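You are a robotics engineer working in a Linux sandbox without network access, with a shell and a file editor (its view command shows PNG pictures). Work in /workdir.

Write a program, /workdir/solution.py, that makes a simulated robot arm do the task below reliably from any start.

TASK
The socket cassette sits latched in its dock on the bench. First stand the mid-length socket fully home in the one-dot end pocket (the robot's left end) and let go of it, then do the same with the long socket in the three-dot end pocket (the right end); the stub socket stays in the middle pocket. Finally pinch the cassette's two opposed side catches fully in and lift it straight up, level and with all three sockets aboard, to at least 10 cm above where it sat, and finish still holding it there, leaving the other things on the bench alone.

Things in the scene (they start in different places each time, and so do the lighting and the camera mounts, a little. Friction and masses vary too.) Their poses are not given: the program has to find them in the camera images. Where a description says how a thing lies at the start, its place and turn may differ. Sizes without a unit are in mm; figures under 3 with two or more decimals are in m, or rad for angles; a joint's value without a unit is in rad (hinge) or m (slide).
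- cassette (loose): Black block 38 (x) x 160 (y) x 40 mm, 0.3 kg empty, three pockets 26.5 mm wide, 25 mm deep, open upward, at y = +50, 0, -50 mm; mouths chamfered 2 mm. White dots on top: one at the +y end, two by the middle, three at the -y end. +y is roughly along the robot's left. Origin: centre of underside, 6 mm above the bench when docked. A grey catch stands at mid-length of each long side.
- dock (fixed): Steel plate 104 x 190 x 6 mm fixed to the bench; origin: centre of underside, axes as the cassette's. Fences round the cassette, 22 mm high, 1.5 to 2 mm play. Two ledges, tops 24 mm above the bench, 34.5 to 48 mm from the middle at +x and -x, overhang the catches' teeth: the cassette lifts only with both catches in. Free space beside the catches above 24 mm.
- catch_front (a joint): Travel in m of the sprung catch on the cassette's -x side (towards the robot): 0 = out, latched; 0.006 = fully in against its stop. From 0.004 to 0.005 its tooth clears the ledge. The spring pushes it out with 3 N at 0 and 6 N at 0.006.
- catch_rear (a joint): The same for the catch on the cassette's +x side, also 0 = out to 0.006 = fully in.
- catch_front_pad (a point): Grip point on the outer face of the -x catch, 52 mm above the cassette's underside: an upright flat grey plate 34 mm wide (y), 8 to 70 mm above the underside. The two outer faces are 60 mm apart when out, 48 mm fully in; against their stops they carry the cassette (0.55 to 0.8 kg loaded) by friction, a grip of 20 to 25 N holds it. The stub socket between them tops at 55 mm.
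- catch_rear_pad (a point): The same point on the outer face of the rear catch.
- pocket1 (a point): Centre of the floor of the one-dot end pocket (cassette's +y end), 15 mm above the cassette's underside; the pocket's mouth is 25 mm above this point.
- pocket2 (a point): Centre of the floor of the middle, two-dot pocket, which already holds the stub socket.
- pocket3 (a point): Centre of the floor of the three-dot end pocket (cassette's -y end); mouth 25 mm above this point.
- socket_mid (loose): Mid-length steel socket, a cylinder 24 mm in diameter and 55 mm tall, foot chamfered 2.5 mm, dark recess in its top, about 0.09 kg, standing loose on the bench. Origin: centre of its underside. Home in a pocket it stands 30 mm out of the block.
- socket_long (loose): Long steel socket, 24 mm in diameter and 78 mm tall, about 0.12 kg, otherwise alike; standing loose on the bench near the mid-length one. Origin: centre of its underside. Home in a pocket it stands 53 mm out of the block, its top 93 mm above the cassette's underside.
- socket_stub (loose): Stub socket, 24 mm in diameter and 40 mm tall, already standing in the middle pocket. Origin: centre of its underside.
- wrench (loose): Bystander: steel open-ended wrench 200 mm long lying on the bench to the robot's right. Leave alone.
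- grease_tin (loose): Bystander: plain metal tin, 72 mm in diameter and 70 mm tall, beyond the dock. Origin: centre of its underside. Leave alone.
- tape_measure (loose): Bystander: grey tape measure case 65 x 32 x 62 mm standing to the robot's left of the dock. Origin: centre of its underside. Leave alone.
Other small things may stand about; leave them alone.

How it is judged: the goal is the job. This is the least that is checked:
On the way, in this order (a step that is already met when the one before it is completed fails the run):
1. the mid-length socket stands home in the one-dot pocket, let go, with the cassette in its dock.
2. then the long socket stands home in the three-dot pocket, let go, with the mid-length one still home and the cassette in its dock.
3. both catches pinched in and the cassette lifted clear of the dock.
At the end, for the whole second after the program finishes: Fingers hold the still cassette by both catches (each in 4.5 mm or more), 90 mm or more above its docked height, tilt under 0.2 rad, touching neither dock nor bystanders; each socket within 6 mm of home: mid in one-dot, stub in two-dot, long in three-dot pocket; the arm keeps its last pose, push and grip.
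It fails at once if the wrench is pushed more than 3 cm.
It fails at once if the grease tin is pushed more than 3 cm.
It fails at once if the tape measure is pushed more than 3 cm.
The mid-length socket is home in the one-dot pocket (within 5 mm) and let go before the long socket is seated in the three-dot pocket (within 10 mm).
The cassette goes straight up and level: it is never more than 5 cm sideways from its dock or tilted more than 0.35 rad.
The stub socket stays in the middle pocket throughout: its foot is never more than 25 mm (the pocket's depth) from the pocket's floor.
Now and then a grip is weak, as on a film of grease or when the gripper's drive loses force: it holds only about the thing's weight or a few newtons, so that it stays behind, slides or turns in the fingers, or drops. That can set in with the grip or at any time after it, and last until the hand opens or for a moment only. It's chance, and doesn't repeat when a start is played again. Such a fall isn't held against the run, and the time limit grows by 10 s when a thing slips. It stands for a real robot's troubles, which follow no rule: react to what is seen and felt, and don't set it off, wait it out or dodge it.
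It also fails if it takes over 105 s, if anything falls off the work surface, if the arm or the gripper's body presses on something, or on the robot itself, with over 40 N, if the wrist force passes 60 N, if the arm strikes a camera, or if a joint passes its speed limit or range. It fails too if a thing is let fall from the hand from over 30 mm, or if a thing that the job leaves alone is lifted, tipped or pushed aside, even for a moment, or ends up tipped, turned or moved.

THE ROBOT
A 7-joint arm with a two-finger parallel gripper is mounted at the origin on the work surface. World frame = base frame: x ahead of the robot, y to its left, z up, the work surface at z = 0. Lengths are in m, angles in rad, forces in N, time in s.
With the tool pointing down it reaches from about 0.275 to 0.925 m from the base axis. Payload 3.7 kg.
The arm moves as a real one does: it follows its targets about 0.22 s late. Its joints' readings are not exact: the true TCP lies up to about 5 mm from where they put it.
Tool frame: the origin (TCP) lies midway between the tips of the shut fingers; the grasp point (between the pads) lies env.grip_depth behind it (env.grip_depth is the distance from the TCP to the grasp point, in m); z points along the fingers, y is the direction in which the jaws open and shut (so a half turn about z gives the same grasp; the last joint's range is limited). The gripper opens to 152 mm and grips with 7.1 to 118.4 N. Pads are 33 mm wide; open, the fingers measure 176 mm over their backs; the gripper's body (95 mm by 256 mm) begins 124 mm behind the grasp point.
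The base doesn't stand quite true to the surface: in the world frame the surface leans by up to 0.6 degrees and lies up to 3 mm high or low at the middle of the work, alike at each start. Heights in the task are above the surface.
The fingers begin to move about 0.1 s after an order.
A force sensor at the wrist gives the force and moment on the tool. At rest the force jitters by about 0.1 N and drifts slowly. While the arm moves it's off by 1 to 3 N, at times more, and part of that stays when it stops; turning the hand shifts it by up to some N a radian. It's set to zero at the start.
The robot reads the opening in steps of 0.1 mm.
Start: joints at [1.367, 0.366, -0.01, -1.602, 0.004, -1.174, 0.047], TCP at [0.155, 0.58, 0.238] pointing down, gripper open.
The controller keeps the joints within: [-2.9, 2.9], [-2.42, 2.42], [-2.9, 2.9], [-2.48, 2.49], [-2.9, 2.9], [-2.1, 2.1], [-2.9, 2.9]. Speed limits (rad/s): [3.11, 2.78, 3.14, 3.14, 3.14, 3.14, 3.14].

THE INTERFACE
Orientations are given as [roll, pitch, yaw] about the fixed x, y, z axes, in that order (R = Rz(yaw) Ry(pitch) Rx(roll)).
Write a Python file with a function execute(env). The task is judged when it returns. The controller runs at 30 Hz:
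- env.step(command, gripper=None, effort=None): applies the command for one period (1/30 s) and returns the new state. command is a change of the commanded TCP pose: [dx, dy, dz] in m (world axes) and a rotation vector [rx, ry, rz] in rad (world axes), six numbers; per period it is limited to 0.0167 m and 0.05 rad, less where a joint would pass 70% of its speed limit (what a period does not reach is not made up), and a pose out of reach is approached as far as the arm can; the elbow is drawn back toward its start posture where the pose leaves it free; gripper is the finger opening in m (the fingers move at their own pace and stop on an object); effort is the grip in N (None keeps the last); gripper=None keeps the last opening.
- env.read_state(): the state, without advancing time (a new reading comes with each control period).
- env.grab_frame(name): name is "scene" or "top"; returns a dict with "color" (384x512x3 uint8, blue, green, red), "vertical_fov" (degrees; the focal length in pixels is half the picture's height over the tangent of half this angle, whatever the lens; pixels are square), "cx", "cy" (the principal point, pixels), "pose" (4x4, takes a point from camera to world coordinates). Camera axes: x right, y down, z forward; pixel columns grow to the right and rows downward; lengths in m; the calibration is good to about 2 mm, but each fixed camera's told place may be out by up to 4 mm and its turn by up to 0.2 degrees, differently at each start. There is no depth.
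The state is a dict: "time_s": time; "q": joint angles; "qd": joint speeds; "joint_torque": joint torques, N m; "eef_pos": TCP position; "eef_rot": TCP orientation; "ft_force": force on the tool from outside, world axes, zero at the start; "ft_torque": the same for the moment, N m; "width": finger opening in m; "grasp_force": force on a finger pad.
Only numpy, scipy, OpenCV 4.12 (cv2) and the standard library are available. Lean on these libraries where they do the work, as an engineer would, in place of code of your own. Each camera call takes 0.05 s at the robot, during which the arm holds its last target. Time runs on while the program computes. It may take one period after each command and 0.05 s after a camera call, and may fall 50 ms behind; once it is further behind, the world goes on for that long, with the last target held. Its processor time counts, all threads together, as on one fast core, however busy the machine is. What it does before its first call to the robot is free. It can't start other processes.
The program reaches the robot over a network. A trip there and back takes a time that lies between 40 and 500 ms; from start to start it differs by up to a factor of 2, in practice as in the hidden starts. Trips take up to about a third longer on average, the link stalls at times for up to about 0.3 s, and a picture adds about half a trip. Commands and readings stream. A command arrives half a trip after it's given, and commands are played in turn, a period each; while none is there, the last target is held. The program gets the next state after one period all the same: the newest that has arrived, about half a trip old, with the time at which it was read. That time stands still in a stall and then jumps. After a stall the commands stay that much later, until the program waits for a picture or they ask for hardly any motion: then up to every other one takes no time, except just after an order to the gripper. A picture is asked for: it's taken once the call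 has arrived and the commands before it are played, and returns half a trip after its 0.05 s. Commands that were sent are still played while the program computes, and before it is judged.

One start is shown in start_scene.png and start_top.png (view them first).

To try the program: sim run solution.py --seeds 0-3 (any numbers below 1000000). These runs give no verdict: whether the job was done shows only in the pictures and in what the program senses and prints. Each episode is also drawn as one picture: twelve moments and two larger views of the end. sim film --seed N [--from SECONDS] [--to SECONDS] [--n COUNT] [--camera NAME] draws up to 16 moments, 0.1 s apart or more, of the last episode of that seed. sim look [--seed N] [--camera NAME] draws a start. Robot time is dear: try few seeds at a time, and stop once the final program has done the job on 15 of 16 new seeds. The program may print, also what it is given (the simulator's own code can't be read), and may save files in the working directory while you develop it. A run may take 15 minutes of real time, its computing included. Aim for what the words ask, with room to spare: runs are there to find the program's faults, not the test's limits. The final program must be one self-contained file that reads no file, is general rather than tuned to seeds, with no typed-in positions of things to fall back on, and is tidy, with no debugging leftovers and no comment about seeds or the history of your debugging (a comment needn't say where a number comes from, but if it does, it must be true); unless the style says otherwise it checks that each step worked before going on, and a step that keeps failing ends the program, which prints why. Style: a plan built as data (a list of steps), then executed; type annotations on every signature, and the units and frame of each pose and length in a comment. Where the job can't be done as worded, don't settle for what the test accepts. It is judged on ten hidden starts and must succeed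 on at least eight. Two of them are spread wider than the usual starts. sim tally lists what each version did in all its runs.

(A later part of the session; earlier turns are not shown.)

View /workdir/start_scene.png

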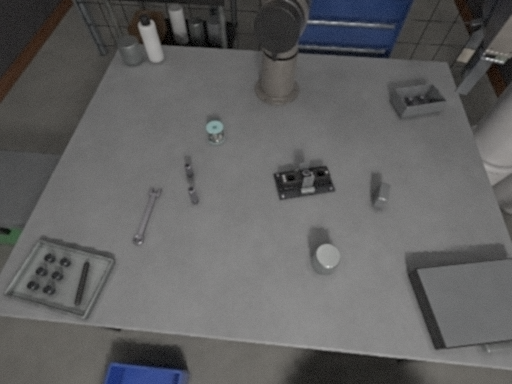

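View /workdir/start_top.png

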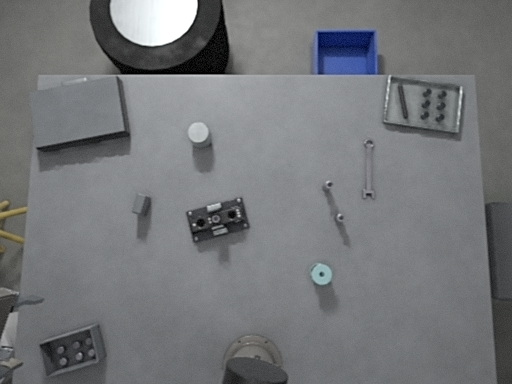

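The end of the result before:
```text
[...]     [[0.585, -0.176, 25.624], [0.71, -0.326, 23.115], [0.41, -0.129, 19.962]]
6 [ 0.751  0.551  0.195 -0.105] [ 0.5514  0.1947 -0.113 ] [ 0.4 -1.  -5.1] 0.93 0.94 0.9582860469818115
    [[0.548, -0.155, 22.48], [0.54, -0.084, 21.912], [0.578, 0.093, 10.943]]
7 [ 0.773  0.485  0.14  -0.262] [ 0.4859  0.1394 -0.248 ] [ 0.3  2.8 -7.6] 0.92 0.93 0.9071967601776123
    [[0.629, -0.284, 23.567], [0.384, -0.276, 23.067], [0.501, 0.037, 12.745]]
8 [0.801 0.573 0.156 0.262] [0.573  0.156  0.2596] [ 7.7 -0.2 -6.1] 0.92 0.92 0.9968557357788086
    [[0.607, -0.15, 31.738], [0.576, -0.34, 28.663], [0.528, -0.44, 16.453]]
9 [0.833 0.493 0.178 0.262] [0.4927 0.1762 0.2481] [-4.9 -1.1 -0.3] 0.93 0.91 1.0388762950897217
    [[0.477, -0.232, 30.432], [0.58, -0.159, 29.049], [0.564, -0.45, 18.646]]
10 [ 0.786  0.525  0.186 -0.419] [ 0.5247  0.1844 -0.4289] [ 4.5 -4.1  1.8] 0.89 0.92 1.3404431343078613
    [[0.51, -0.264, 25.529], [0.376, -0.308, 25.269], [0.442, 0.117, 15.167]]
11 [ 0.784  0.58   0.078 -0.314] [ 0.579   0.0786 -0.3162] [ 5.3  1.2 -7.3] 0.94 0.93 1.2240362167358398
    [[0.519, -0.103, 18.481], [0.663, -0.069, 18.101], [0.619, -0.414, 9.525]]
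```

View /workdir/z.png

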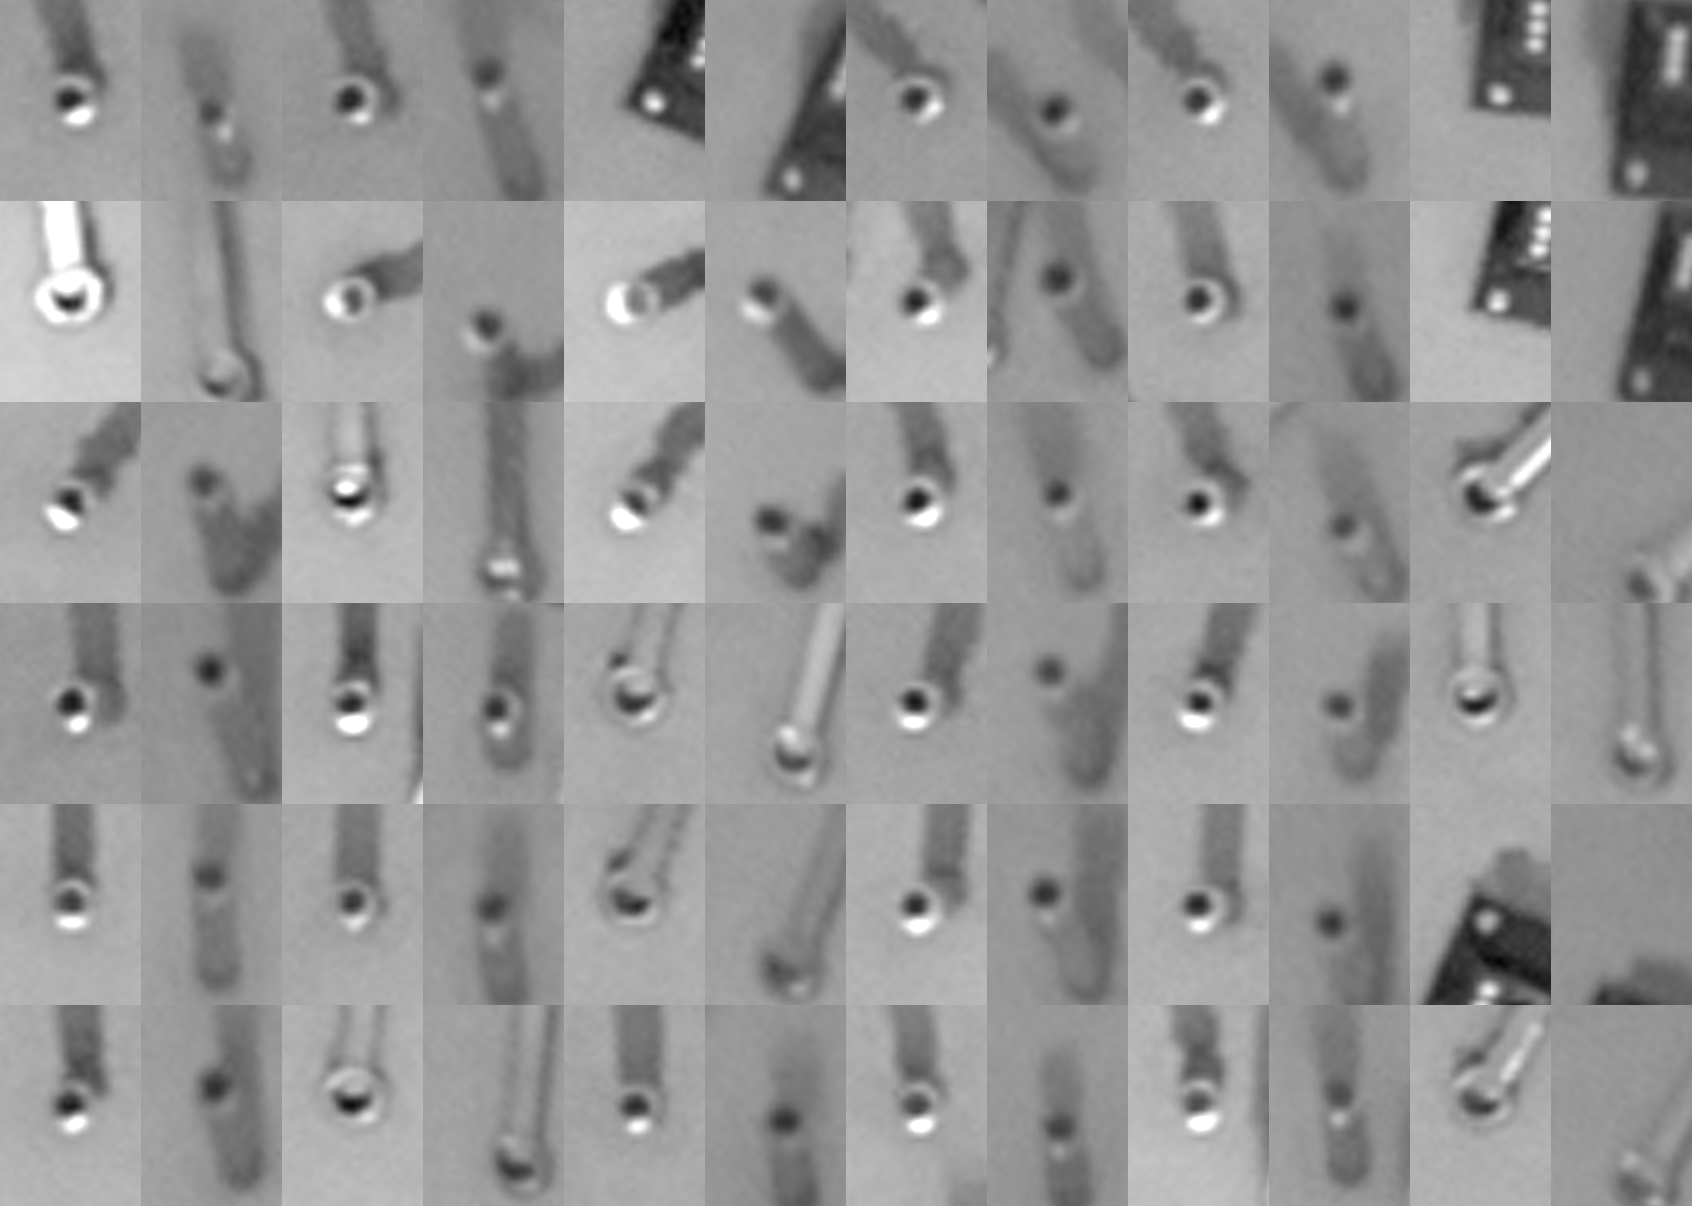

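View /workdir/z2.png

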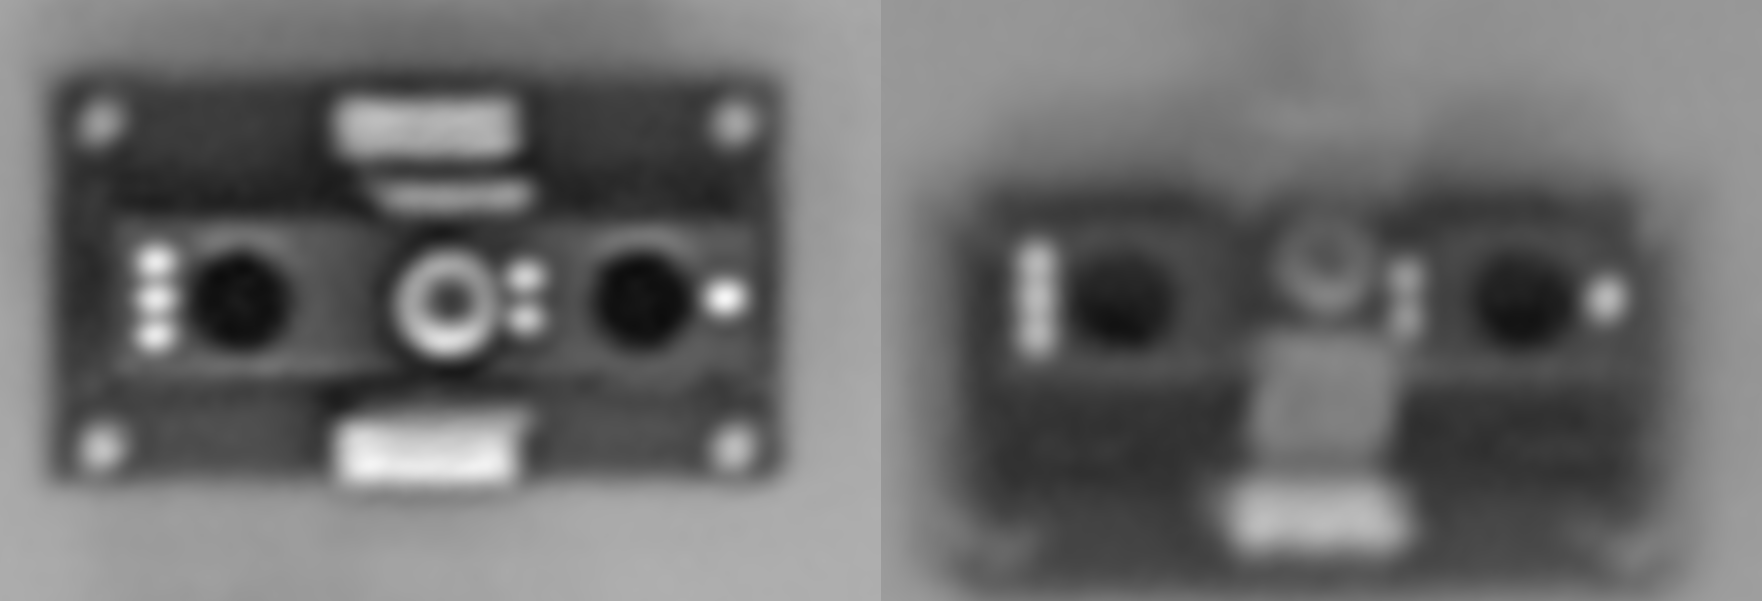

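```bash
cd /workdir; cat > exp1.py <<'E'
import sys; sys.path.insert(0,'/workdir')
import numpy as np, pickle
from scipy.spatial.transform import Rotation as Ro
E
sed -n '1,/^if __name__/p' v2.py | head -n -1 >> exp1.py; sed -n '2,/^if __name__/p' v3.py | head -n -1 >> exp1.py
cat >> exp1.py <<'E'
def execute(env):
    F={}
    for n in('top','scene'):
        f=env.grab_frame(n);f['g']=f['color'].mean(2).astype(np.float32);F[n]=f
    c=coarse(F['top']);a,_=fine(F['top'],c[1:]);b,_=fine(F['scene'],a);print(a,b);C=(a+b)/2
    s=env.read_state();P=s['eef_pos'].copy();R=Ro.from_euler('xyz',s['eef_rot']);log=[];n=0;pics=[]
    def step(d=np.zeros(6),g=None,e=None):
        s=env.step(d,g,e);log.append(np.r_[s['time_s'],P,s['eef_pos'],s['ft_force'],s['ft_torque'],s['width'],s['grasp_force'],s['eef_rot'],s['q']]);return s
    def go(p,yaw,T,g=None):
        nonlocal P,R
        R1=Ro.from_euler('xyz',[np.pi,0,yaw]);d=np.r_[np.array(p)-P,(R1*R.inv()).as_rotvec()];N=int(T*30)
        t=np.linspace(0,1,N+1);w=np.diff(t*t*(3-2*t))
        for k in w: P=P+k*d[:3];step(d*k,g)
        R=R1
    def wait(T,g=None,e=None):
        for _ in range(int(T*30)):step(g=g,e=e)
    def pic(): pics.append([env.grab_frame(n) for n in('top','scene')])
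    x,y,w=C
    go([x,y,.13],w+np.pi/2,2.5,.09);wait(1);pic()
    go([x,y,.047],w+np.pi/2,1.);wait(1);wait(2,0,7.1);wait(1.5,0,25);pic();wait(1,.09)
    go([x,y,.10],w+np.pi/2,.7);go([x,y,.10],w,1.7,.055);go([x,y,.051],w,.7);wait(1);pic();wait(2,0,7.1);wait(1,.055)
    go([x,y,.10],w,.7);x2,y2=x+.071*np.sin(w),y-.071*np.cos(w);go([x2,y2,.10],w,1,0);go([x2,y2,.056],w,1);wait(1);f0=step()['ft_force'][2];pic()
    for i in range(200):
        P=P+[0,0,-.0001];s=step(np.r_[0,0,-.0001,0,0,0])
        if s['ft_force'][2]-f0>4:break
    wait(1.5);go([x2,y2,.13],w,1);wait(.5)
    pickle.dump((np.array(log),pics,C),open('/workdir/exp1.pkl','wb'))
E
sim run exp1.py --seeds 5; cat > pl.py <<'E'
import pickle,numpy as np,cv2
L,pics,C=pickle.load(open('exp1.pkl','rb'));np.set_printoptions(linewidth=200,suppress=True,precision=2)
for r in L[::5]:print('%.2f'%r[0],(r[1:4]*1e3).round(1),((r[4:7]-r[1:4])*1e3).round(1),r[7:10].round(1),r[10:13].round(2),round(r[13]*1e3,1),round(r[14],1))
cv2.imwrite('z.png',np.vstack([np.hstack([f['color'] for f in p]) for p in pics]))
E
python3 pl.py; python3 -c "import matplotlib"; ls pics
```

View /workdir/z.png

```text
seed 5: ran (33.72 s, 0.37 s of it while the program computed)
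  peaks (forces smoothed over 0.04 s; joint_speed as a share of its limit): {'wrist_N': 53.15, 'joint_speed': 0.38}
  printed:
    [ 0.52318719  0.19965661 -0.1947522 ] [ 0.52432426  0.19835107 -0.1970973 ]
seed 5 drawn, picture: /workdir/pics/film_13_5.png
1 run
0.99 [155.3 578.9 237.7] [-0.2  0.2  0.1] [ 0.2 -0.   0.3] [-0.  0. -0.] 152.5 0.0
1.17 [161.8 572.2 235.8] [-6.7  6.9  2. ] [-0.1 -0.  -0.1] [0.01 0.01 0.  ] 152.5 0.0
1.33 [176.5 557.  231.5] [-21.5  22.1   6.3] [-0.   0.2 -0.2] [-0.   -0.02  0.01] 144.8 0.0
1.48 [198.3 534.6 225.1] [-42.7  44.5  12.6] [-0.6 -0.6  0.1] [-0.06  0.08  0.  ] 113.3 0.0
1.66 [225.6 506.4 217.1] [-58.7  62.5  16.9] [-0.5  1.6 -0.3] [ 0.06  0.07 -0.01] 90.8 0.0
1.83 [257.3 473.7 207.9] [-70.   73.9  21.4] [0.1 0.2 0.3] [0.03 0.04 0.01] 90.0 0.0
1.98 [292.  438.  197.7] [-82.7  87.5  25.7] [-0.5 -0.   1.3] [0.04 0.04 0.01] 90.0 0.0
2.17 [328.4 400.4 187.1] [-87.1  92.6  27.2] [0.  0.6 0.5] [ 0.01  0.04 -0.  ] 90.0 0.0
2.33 [365.1 362.5 176.4] [-94.7 100.4  29.6] [-1.6  0.  -0.1] [0.04 0.04 0.01] 90.0 0.0
2.50 [401.  325.5 165.9] [-98.2 104.3  30.6] [-0.3 -0.2  0.6] [0.02 0.03 0.  ] 90.0 0.0
2.67 [434.7 290.9 156. ] [-95.7 102.3  31.7] [0.9 0.5 1.2] [-0.   -0.01 -0.01] 90.0 0.0
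2.83 [464.8 259.8 147.2] [-88.8  96.6  33.8] [ 0.8 -1.   0.3] [-0.03 -0.01 -0.  ] 90.0 0.0
3.00 [490.  233.8 139.9] [-78.9  86.2  31.1] [ 1.1 -1.9  0.9] [ 0.   -0.06  0.01] 90.0 0.0
3.15 [509.1 214.1 134.3] [-71.2  73.   26.1] [-0.1 -1.8  0.4] [-0.04 -0.07  0.01] 90.0 0.0
3.33 [520.7 202.1 130.9] [-54.3  49.4  18.3] [-0.4 -0.9  1.9] [-0.04 -0.03 -0.  ] 90.0 0.0
3.50 [523.8 199.  130. ] [-33.1  25.9  12.6] [-0.4 -1.2 -0.7] [-0.05 -0.07 -0.  ] 90.0 0.0
3.66 [523.8 199.  130. ] [-15.9   7.1   8. ] [-0.  -0.9 -0.8] [-0.17 -0.06 -0.01] 90.0 0.0
3.83 [523.8 199.  130. ] [-4.6  1.4  3.3] [ 0.7 -0.7 -1. ] [-0.06 -0.08  0.01] 90.0 0.0
4.00 [523.8 199.  130. ] [-1.6  1.2  1.1] [ 0.5  0.1 -0.3] [-0.04 -0.02  0.01] 90.0 0.0
4.17 [523.8 199.  130. ] [-1.1  2.2  0.7] [-0.1 -0.1  0.2] [-0.03 -0.02  0.02] 90.0 0.0
4.33 [523.8 199.  130. ] [-0.3  1.9  0.5] [0.  0.  0.2] [-0.04 -0.02  0.  ] 90.0 0.0
5.30 [523.8 199.  129.7] [0.6 0.7 0.4] [ 0.4 -0.2 -0.4] [-0.02 -0.02  0.  ] 90.0 0.0
5.46 [523.8 199.  121.4] [0.5 0.6 9.3] [ 0.2  0.2 -0.1] [-0.04 -0.03  0.01] 90.0 0.0
5.63 [523.8 199.  104.7] [ 0.1  0.5 25.9] [-0.1 -0.4  0. ] [-0.04 -0.04  0.03] 90.0 0.0
5.80 [523.8 199.   84.4] [ 1.1  1.3 44.3] [ 0.1 -0.3  0.7] [-0.03 -0.02  0.  ] 90.0 0.0
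5.96 [523.8 199.   64.9] [ 2.1  1.3 54.5] [-0.4 -0.2  1.8] [-0.03 -0.02  0.02] 90.0 0.0
6.13 [523.8 199.   51. ] [ 1.1  0.2 46.3] [ 0.4  0.1 -0.3] [-0.02 -0.01  0.01] 90.0 0.0
6.30 [523.8 199.   47. ] [ 0.8 -0.7 29.8] [-1.   0.  -0.7] [-0.02 -0.02  0.  ] 90.0 0.0
6.46 [523.8 199.   47. ] [ 0.8 -1.1 13.9] [ 0.9 -0.8 -0.9] [-0.07 -0.07 -0.01] 90.0 0.0
6.63 [523.8 199.   47. ] [ 0.1 -0.3  3.6] [ 0.2  0.2 -0.7] [-0.02 -0.03  0.01] 90.0 0.0
6.80 [523.8 199.   47. ] [0.4 0.2 1.6] [-0.2 -0.2 -0.2] [-0.03 -0.03  0.01] 90.0 0.0
6.96 [523.8 199.   47. ] [0.4 0.6 1.2] [ 0.1 -0.1  0.1] [-0.03 -0.02  0.01] 90.0 0.0
7.13 [523.8 199.   47. ] [0.1 0.9 0.9] [-0.2 -0.4 -0. ] [-0.02 -0.03 -0.  ] 90.0 0.0
7.29 [523.8 199.   47. ] [-0.1  1.2  0.6] [ 0.2 -0.2  0. ] [-0.02 -0.03  0.01] 90.0 0.0
7.47 [523.8 199.   47. ] [-0.4  1.4  0.4] [ 0.1 -0.4 -0.1] [-0.02 -0.03  0.  ] 90.0 0.0
7.62 [523.8 199.   47. ] [-0.3  1.1  0.3] [-0.1 -0.7 -0.3] [-0.03 -0.03  0.  ] 88.3 0.0
7.80 [523.8 199.   47. ] [0.1 0.6 0.2] [-1.5  0.5  5.8] [0.11 0.24 0.01] 52.7 5.0
7.97 [523.8 199.   47. ] [0.1 0.6 0.2] [-2.4  0.1 10.6] [0.04 0.76 0.03] 47.7 7.2
8.13 [523.8 199.   47. ] [0.3 0.6 0.1] [-2.7 -0.3 12.5] [-0.11  0.78  0.01] 48.2 7.1
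8.29 [523.8 199.   47. ] [0.4 0.5 0.1] [-2.8 -0.6 13.9] [-0.15  0.78  0.  ] 48.4 7.1
8.47 [523.8 199.   47. ] [0.5 0.5 0. ] [-3.3 -0.7 13.7] [-0.23  0.8   0.01] 48.5 6.9
8.63 [523.8 199.   47. ] [ 0.6  0.5 -0. ] [-3.3 -1.  13.8] [-0.24  0.95  0.02] 48.6 7.2
8.80 [523.8 199.   47. ] [ 0.6  0.5 -0.1] [-2.2 -0.3 13.8] [-0.12  0.73  0.01] 48.9 6.9
8.97 [523.8 199.   47. ] [ 0.1  0.6 -0.4] [-2.1 -0.3 15. ] [-0.08  0.51  0.03] 47.8 7.1
9.12 [523.8 199.   47. ] [ 0.2  0.6 -0.4] [-2.3  0.5 14.8] [0.15 0.61 0.03] 48.0 7.1
9.30 [523.8 199.   47. ] [ 0.3  0.6 -0.5] [-2.5 -0.3 14.9] [-0.04  0.66  0.02] 48.1 7.1
9.46 [523.8 199.   47. ] [ 0.3  0.6 -0.5] [-2.7 -0.1 15.2] [-0.09  0.72  0.01] 48.3 7.1
9.63 [523.8 199.   47. ] [ 0.6  0.5 -0.4] [-3.6  2.  31.2] [0.73 1.09 0.01] 46.7 25.1
9.80 [523.8 199.   47. ] [ 0.6  0.6 -0.4] [-3.8 -0.3 34.9] [-0.03  1.16  0.07] 46.7 25.1
9.97 [523.8 199.   47. ] [ 0.6  0.6 -0.4] [-6.  -0.2 37.2] [0.1  1.85 0.02] 46.8 25.1
10.12 [523.8 199.   47. ] [ 0.6  0.6 -0.4] [-7.1 -0.2 39.3] [0.05 2.15 0.03] 46.8 25.1
10.30 [523.8 199.   47. ] [ 0.6  0.6 -0.5] [-8.3 -0.5 41.4] [-0.02  2.51  0.03] 46.8 25.1
10.47 [523.8 199.   47. ] [ 0.6  0.6 -0.5] [-9.2 -0.6 43.7] [-0.08  2.8   0.03] 46.9 25.1
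10.63 [523.8 199.   47. ] [ 0.7  0.6 -0.5] [-10.2  -0.9  45.7] [-0.14  3.09  0.04] 46.9 25.1
11.53 [523.8 199.   47. ] [ 0.7  0.6 -0.6] [-13.2  -1.4  51.3] [-0.31  3.94  0.04] 47.0 25.1
11.69 [523.8 199.   47. ] [ 0.7  0.6 -0.6] [-13.3  -1.6  52. ] [-0.31  3.95  0.04] 47.0 25.1
11.84 [523.8 199.   47. ] [ 0.8  0.7 -0.9] [2.1 0.4 8.6] [ 0.09 -0.28  0.02] 49.7 5.4
12.03 [523.8 199.   47. ] [-1.   0.7 -1.9] [ 0.2 -0.3  0.3] [-0.03 -0.04  0.02] 85.3 0.0
12.18 [523.8 199.   47. ] [-0.9  0.3 -1.9] [ 0.4 -0.4  0.2] [-0.04 -0.04  0.01] 89.8 0.0
12.37 [523.8 199.   47. ] [-0.4 -0.3 -1.6] [ 0.6 -0.3  0.1] [-0.01 -0.06  0.01] 90.0 0.0
12.53 [523.8 199.   47.3] [ 0.2  0.2 -0.3] [ 0.2 -0.4  0. ] [-0.01 -0.02 -0.  ] 90.0 0.0
12.70 [523.8 199.   57.5] [ 0.5  0.5 -9.9] [ 0.1 -0.   0. ] [-0.03 -0.02  0.01] 90.0 0.0
12.87 [523.8 199.   75.4] [  0.5   0.6 -27.6] [ 0.1 -0.  -0.2] [-0.03 -0.02  0.01] 90.0 0.0
13.03 [523.8 199.   92.4] [ -0.6   0.1 -41. ] [-0.2 -0.2 -0.6] [-0.02 -0.07  0.01] 90.0 0.0
13.20 [523.8 199.  100. ] [ -4.3  -1.4 -36.2] [-0.6  0.5 -2.5] [-0.04  0.    0.  ] 90.0 0.0
13.37 [523.8 199.  100. ] [ -0.8   0.2 -17.3] [0.2 0.6 0.4] [-0.02 -0.04  0.01] 90.0 0.0
13.53 [523.8 199.  100. ] [ 0.4  0.7 -4.1] [ 0.  -0.5  0.8] [-0.03 -0.03  0.01] 89.7 0.0
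13.69 [523.8 199.  100. ] [ 0.7  0.2 -0.5] [ 0.  -0.6 -0.8] [-0.04 -0.04  0.01] 62.4 0.0
13.87 [523.8 199.  100. ] [ 2.5 -3.   2.2] [-0.2 -0.5  0.2] [-0.01 -0.02  0.02] 55.2 0.0
14.03 [523.8 199.  100. ] [ 3.3 -2.3  5.5] [0.2 0.1 0. ] [-0.03 -0.01  0.01] 55.0 0.0
14.20 [523.8 199.  100. ] [ 3.5 -2.   6.6] [ 0.4  0.8 -0.3] [-0.03 -0.02  0.02] 55.0 0.0
14.34 [523.8 199.  100. ] [ 3.3 -2.   6.4] [ 0.5 -0.5 -0.7] [-0.03 -0.02  0.01] 55.0 0.0
14.53 [523.8 199.  100. ] [ 3.1 -2.   6.2] [-0.1  0.3  0.3] [-0.02 -0.03 -0.01] 55.0 0.0
14.70 [523.8 199.  100. ] [ 3.  -2.   6.1] [ 0.5  0.5 -0. ] [-0.04 -0.03 -0.02] 55.0 0.0
14.87 [523.8 199.  100. ] [ 3.  -2.1  6.1] [ 0.6 -0.7  0.2] [-0.03 -0.04 -0.  ] 55.0 0.0
15.03 [523.8 199.   95.3] [ 3.  -2.2 10.7] [1.  0.6 0.1] [-0.04 -0.03 -0.01] 55.0 0.0
15.20 [523.8 199.   80.7] [ 3.  -2.3 25.3] [-0.2 -0.3 -0.1] [-0.05 -0.05 -0.01] 55.0 0.0
15.26 [523.8 199.   63.7] [ 3.  -2.3 42.3] [-0.2 -0.3 -0.1] [-0.03 -0.04 -0.01] 55.0 0.0
15.53 [523.8 199.   52.2] [ 3.9  3.6 43.6] [ 0.2  1.2 -1.2] [ 0.02 -0.11 -0.02] 55.0 0.0
15.70 [523.8 199.   51. ] [ 1.1  2.7 31.5] [ 0.8 -0.7 -0.9] [-0.06 -0.04 -0.02] 55.0 0.0
15.86 [523.8 199.   51. ] [ 0.2  2.  16.8] [ 1.1 -0.7 -0.6] [ 0.05 -0.02 -0.03] 55.0 0.0
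16.02 [523.8 199.   51. ] [-0.2  0.6  4.9] [ 0.6 -0.7 -0.8] [-0.04 -0.06 -0.02] 55.0 0.0
16.19 [523.8 199.   51. ] [-0.   0.3  1.1] [ 0.6 -0.5 -0.3] [-0.04 -0.08 -0.02] 55.0 0.0
16.37 [523.8 199.   51. ] [-0.5 -0.  -1.1] [ 0.7 -0.2  0.1] [-0.03 -0.06 -0.02] 55.0 0.0
16.53 [523.8 199.   51. ] [-1.2 -0.4 -2.8] [ 0.6 -0.4 -0.8] [-0.04 -0.07 -0.01] 55.0 0.0
17.52 [523.8 199.   51. ] [0.2 0.5 0.7] [ 0.4 -0.5  0.1] [-0.05 -0.05 -0.02] 55.0 0.0
17.70 [523.8 199.   51. ] [0.2 0.5 0.7] [ 0.4 -0.6 -0.3] [-0.04 -0.06 -0.02] 55.0 0.0
17.86 [523.8 199.   51. ] [0.2 0.4 0.7] [ 0.4 -0.7 -0.5] [-0.06 -0.04 -0.02] 39.3 0.0
18.03 [523.8 199.   51. ] [1.2 2.  1. ] [1.  3.7 1.2] [ 1.11 -0.16 -0.01] 23.5 7.1
18.20 [523.8 199.   51. ] [0.8 2.  1. ] [2.  5.2 1.8] [ 1.63 -0.46 -0.01] 23.5 7.2
18.36 [523.8 199.   51. ] [0.8 2.  1. ] [1.3 5.4 2. ] [ 1.64 -0.31 -0.01] 23.5 7.2
18.53 [523.8 199.   51. ] [0.8 2.  1. ] [1.5 5.2 1.9] [ 1.62 -0.31 -0.01] 23.5 7.2
18.69 [523.8 199.   51. ] [0.8 2.  1. ] [1.5 5.5 2. ] [ 1.61 -0.31 -0.01] 23.5 7.2
18.86 [523.8 199.   51. ] [0.7 2.  1. ] [1.4 5.3 2.1] [ 1.62 -0.31 -0.01] 23.5 7.2
19.01 [523.8 199.   51. ] [0.7 2.  1. ] [1.2 5.3 2.2] [ 1.62 -0.29 -0.02] 23.5 7.2
19.19 [523.8 199.   51. ] [0.7 2.  1. ] [1.3 5.3 2. ] [ 1.62 -0.28 -0.02] 23.5 7.2
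19.35 [523.8 199.   51. ] [0.7 2.  1. ] [1.7 5.4 2.1] [ 1.62 -0.28 -0.01] 23.5 7.2
19.53 [523.8 199.   51. ] [0.7 2.  1. ] [1.4 5.3 2.3] [ 1.61 -0.27 -0.02] 23.5 7.2
19.70 [523.8 199.   51. ] [0.7 2.  1. ] [1.4 5.2 2.2] [ 1.61 -0.28 -0.02] 23.5 7.2
19.87 [523.8 199.   51. ] [0.3 0.2 0.7] [ 0.5 -0.6  0.5] [-0.07 -0.04 -0.01] 39.1 0.0
20.03 [523.8 199.   51. ] [ 0.2 -0.2  0.6] [ 0.6 -0.6  0. ] [-0.05 -0.06 -0.  ] 54.5 0.0
20.19 [523.8 199.   51. ] [0.1 0.1 0.7] [ 0.6 -0.4 -0. ] [-0.04 -0.06 -0.01] 55.0 0.0
20.37 [523.8 199.   51. ] [-0.1  0.3  0.7] [ 0.5 -0.3  0. ] [-0.05 -0.05 -0.02] 55.0 0.0
20.53 [523.8 199.   53.7] [-0.2  0.3 -2. ] [ 0.6 -0.5  0.1] [-0.04 -0.06 -0.02] 55.0 0.0
20.69 [523.8 199.   66.9] [  0.2   0.5 -15.2] [ 0.8 -0.9 -0.4] [-0.03 -0.07 -0.01] 55.0 0.0
20.85 [523.8 199.   84.1] [  0.6   0.6 -31.8] [ 0.8 -0.4 -0.2] [-0.04 -0.06 -0.02] 55.0 0.0
21.03 [523.8 199.   97.3] [ -1.6  -0.5 -38.6] [ 0.7 -0.5  0.5] [-0.03 -0.07 -0.03] 55.0 0.0
21.20 [523.6 198.1 100. ] [ -2.7  -0.1 -26.6] [ 1.4 -0.8  1.4] [-0.05 -0.06 -0.02] 55.0 0.0
21.37 [521.8 189.4 100. ] [  1.6   9.8 -10. ] [1.8 0.8 1.4] [-0.02 -0.06 -0.02] 55.0 0.0
21.52 [518.9 174.5 100. ] [ 5.1 24.8 -1.7] [ 0.9 -0.3  0.1] [-0.03 -0.09 -0.01] 47.4 0.0
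21.69 [515.5 157.3 100. ] [ 9.7 38.9  1. ] [ 0.3 -0.1 -0.2] [ 0.   -0.04 -0.02] 12.1 0.0
21.87 [512.4 141.6 100. ] [10.5 43.5  2.3] [1.6 0.2 0.1] [-0.01 -0.09 -0.02] 0.5 0.0
22.02 [510.3 131.3 100. ] [ 7.5 40.   1.2] [ 0.9 -0.8  0.6] [-0.03 -0.06 -0.01] 0.5 0.0
22.18 [509.9 129.4  99.4] [ 4.7 25.6  1.5] [ 1.5 -0.1  0.7] [-0.05 -0.06 -0.02] 0.5 0.0
22.37 [509.9 129.4  93.9] [2.1 8.8 7. ] [ 0.5 -0.6  0.5] [-0.09 -0.05 -0.02] 0.5 0.0
22.53 [509.9 129.4  84.5] [ 0.9  1.9 16.2] [ 0.4 -1.1  0.1] [-0.07 -0.05 -0.01] 0.5 0.0
22.70 [509.9 129.4  73.6] [ 1.3 -0.2 25.6] [0.5 0.  0.3] [-0.04 -0.05 -0.01] 0.5 0.0
22.86 [509.9 129.4  63.7] [ 2.6 -1.5 32. ] [0.5 0.  0.6] [-0.03 -0.07 -0.02] 0.5 0.0
23.03 [509.9 129.4  57.2] [ 1.7 -2.  25.8] [ 1.  -0.9  0.2] [-0.09 -0.06 -0.02] 0.5 0.0
23.20 [509.9 129.4  56. ] [ 0.4 -0.4 14.7] [-0.   0.2 -0.2] [-0.02 -0.05 -0.02] 0.5 0.0
23.37 [509.9 129.4  56. ] [0.1 0.  6. ] [ 0.4 -0.8 -0.2] [-0.05 -0.05 -0.02] 0.5 0.0
23.52 [509.9 129.4  56. ] [0.1 0.2 2.1] [ 0.3  0.1 -0.3] [-0.04 -0.06 -0.02] 0.5 0.0
23.70 [509.9 129.4  56. ] [0.3 0.5 1.1] [ 0.4 -0.6 -0.3] [-0.05 -0.06 -0.01] 0.5 0.0
23.87 [509.9 129.4  56. ] [0.2 0.7 0.9] [ 0.5 -0.5 -0.1] [-0.04 -0.06 -0.01] 0.5 0.0
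24.02 [509.9 129.4  56. ] [0.1 0.9 0.8] [ 0.6 -0.6  0.1] [-0.04 -0.06 -0.01] 0.5 0.0
24.92 [509.9 129.4  55.9] [0.1 0.5 0.6] [ 0.5 -0.2 -0.1] [-0.05 -0.06 -0.02] 0.5 0.0
25.09 [509.9 129.4  55.4] [0.1 0.5 1.1] [ 0.7 -0.5 -0.1] [-0.05 -0.06 -0.02] 0.5 0.0
25.26 [509.9 129.4  54.9] [0.1 0.4 1.6] [ 0.7 -0.2 -0.1] [-0.04 -0.06 -0.02] 0.5 0.0
25.42 [509.9 129.4  54.4] [0.3 0.4 2.1] [-0.2 -0.3  0.2] [-0.07 -0.   -0.01] 0.5 0.0
25.59 [509.9 129.4  53.9] [0.7 1.1 2.4] [ 0.2 -0.1 -0.2] [-0.01 -0.04 -0.01] 0.5 0.0
25.76 [509.9 129.4  53.4] [0.1 0.5 2.4] [ 0.5 -0.6  0.1] [-0.04 -0.06 -0.02] 0.5 0.0
25.93 [509.9 129.4  52.9] [0.4 0.3 2.4] [ 0.7 -0.1  0.1] [-0.07 -0.06 -0.01] 0.5 0.0
26.07 [509.9 129.4  52.4] [0.1 0.3 1.9] [ 0.3 -0.   0.2] [-0.03 -0.05 -0.02] 0.5 0.0
26.26 [509.9 129.4  51.9] [0.2 0.4 1.9] [ 0.5 -0.4  0.3] [-0.05 -0.05 -0.01] 0.5 0.0
26.43 [509.9 129.4  51.4] [0.2 0.5 2. ] [ 0.9 -0.3 -0.2] [-0.05 -0.07 -0.02] 0.5 0.0
26.58 [509.9 129.4  50.9] [0.2 0.6 2. ] [ 0.7 -0.1 -0.2] [-0.04 -0.06 -0.02] 0.5 0.0
26.76 [509.9 129.4  50.4] [0.1 0.6 2. ] [ 0.6 -0.5 -0. ] [-0.03 -0.07 -0.02] 0.5 0.0
26.93 [509.9 129.4  49.9] [0.3 0.3 2. ] [ 0.8 -0.1  0.2] [-0.04 -0.07 -0.02] 0.5 0.0
27.09 [509.9 129.4  49.4] [0.3 0.3 2. ] [ 0.8 -0.2 -0.1] [-0.04 -0.05 -0.01] 0.5 0.0
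27.26 [509.9 129.4  48.9] [0.2 0.4 2. ] [ 0.6 -0.6  0.1] [-0.05 -0.05 -0.02] 0.5 0.0
27.43 [509.9 129.4  48.4] [0.2 0.4 2. ] [ 0.9 -0.3 -0. ] [-0.04 -0.05 -0.01] 0.5 0.0
27.59 [509.9 129.4  47.9] [0.2 0.4 2. ] [ 0.7 -0.4 -0.2] [-0.04 -0.05 -0.02] 0.5 0.0
27.76 [509.9 129.4  47.4] [0.2 0.5 2. ] [ 0.6 -0.5  0. ] [-0.05 -0.06 -0.01] 0.5 0.0
27.92 [509.9 129.4  46.9] [0.2 0.5 2. ] [ 0.8 -0.3 -0.3] [-0.05 -0.06 -0.02] 0.5 0.0
28.09 [509.9 129.4  46.4] [0.2 0.5 2. ] [ 0.6 -0.2  0.1] [-0.05 -0.05 -0.01] 0.5 0.0
28.25 [509.9 129.4  45.9] [0.2 0.5 2. ] [ 0.7 -0.2 -0.1] [-0.04 -0.06 -0.02] 0.5 0.0
28.42 [509.9 129.4  45.4] [0.2 0.5 2. ] [ 0.5 -0.3  0. ] [-0.04 -0.05 -0.01] 0.5 0.0
28.58 [509.9 129.4  44.9] [0.2 0.5 2. ] [ 0.6 -0.3  0. ] [-0.04 -0.05 -0.  ] 0.5 0.0
28.73 [509.9 129.4  44.4] [0.2 0.5 2.1] [ 0.1 -0.6  0.1] [-0.05 -0.06 -0.02] 0.5 0.0
28.93 [509.9 129.4  43.9] [0.2 0.5 2. ] [ 0.4 -0.7  0.1] [-0.03 -0.05 -0.01] 0.5 0.0
29.09 [509.9 129.4  43.4] [0.2 0.5 2. ] [ 0.4 -0.5 -0.6] [-0.02 -0.04 -0.01] 0.5 0.0
29.26 [509.9 129.4  43.1] [0.3 0.2 2.1] [-0.9 -0.1  8.5] [ 0.07  0.22 -0.01] 0.5 4.2
29.43 [509.9 129.4  43.1] [0.3 0.2 2.1] [-1.7  0.3 16.2] [ 0.13  0.47 -0.  ] 0.5 8.2
29.57 [509.9 129.4  43.1] [0.3 0.2 2. ] [-2.4  0.3 21.7] [ 0.18  0.66 -0.02] 0.5 10.8
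29.76 [509.9 129.4  43.1] [0.3 0.2 2. ] [-2.6  0.3 22.9] [ 0.16  0.72 -0.01] 0.5 11.4
29.93 [509.9 129.4  43.1] [0.3 0.2 2. ] [-3.1  0.2 23.8] [ 0.14  0.77 -0.  ] 0.5 11.8
30.09 [509.9 129.4  43.1] [0.3 0.2 2. ] [-3.1  0.4 24.1] [ 0.13  0.82 -0.01] 0.5 12.0
30.26 [509.9 129.4  43.1] [0.3 0.2 2. ] [-3.2  0.1 24.8] [ 0.11  0.87 -0.  ] 0.5 12.3
30.42 [509.9 129.4  43.1] [0.3 0.2 2. ] [-3.4 -0.1 24.7] [0.09 0.91 0.  ] 0.5 12.5
30.59 [509.9 129.4  43.1] [0.3 0.2 2. ] [-3.6  0.1 25.7] [ 0.09  0.95 -0.01] 0.5 12.8
30.76 [509.9 129.4  44.2] [0.3 0.2 0.9] [-3.6 -0.  26.2] [ 0.07  0.98 -0.01] 0.5 13.0
30.90 [509.9 129.4  55.1] [  0.3   0.2 -10. ] [-3.6 -0.1 26.4] [0.07 1.01 0.01] 0.5 13.2
31.09 [509.9 129.4  73.7] [  0.3   0.2 -28.6] [-3.7  0.  26.8] [0.07 1.02 0.01] 0.5 13.3
31.26 [509.9 129.4  95.2] [ -0.   -0.  -49.9] [ 3.5  1.1 -0.5] [ 0.19 -0.45 -0.01] 0.5 0.0
31.43 [509.9 129.4 114.8] [ -6.6  -2.  -59. ] [-0.3 -0.1 -1.5] [-0.07  0.02 -0.02] 0.5 0.0
31.58 [509.9 129.4 127.6] [ -1.6  -0.1 -48.3] [-0.1 -0.6 -0.8] [-0.05 -0.1  -0.02] 0.5 0.0
31.76 [509.9 129.4 130. ] [  0.6  -0.2 -26.8] [ 1.3 -1.7 -0.1] [-0.1  -0.06 -0.01] 0.5 0.0
31.93 [509.9 129.4 130. ] [ 0.8 -0.3 -9.8] [ 1.  -0.1  0.6] [-0.04 -0.05 -0.01] 0.5 0.0
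32.09 [509.9 129.4 130. ] [ 0.6  0.4 -1.7] [ 0.1 -0.5  0.3] [-0.05 -0.05 -0.02] 0.5 0.0
film_13_5.png
Traceback (most recent call last):
  File "<string>", line 1, in <module>
    import matplotlib
ModuleNotFoundError: No module named 'matplotlib'
```

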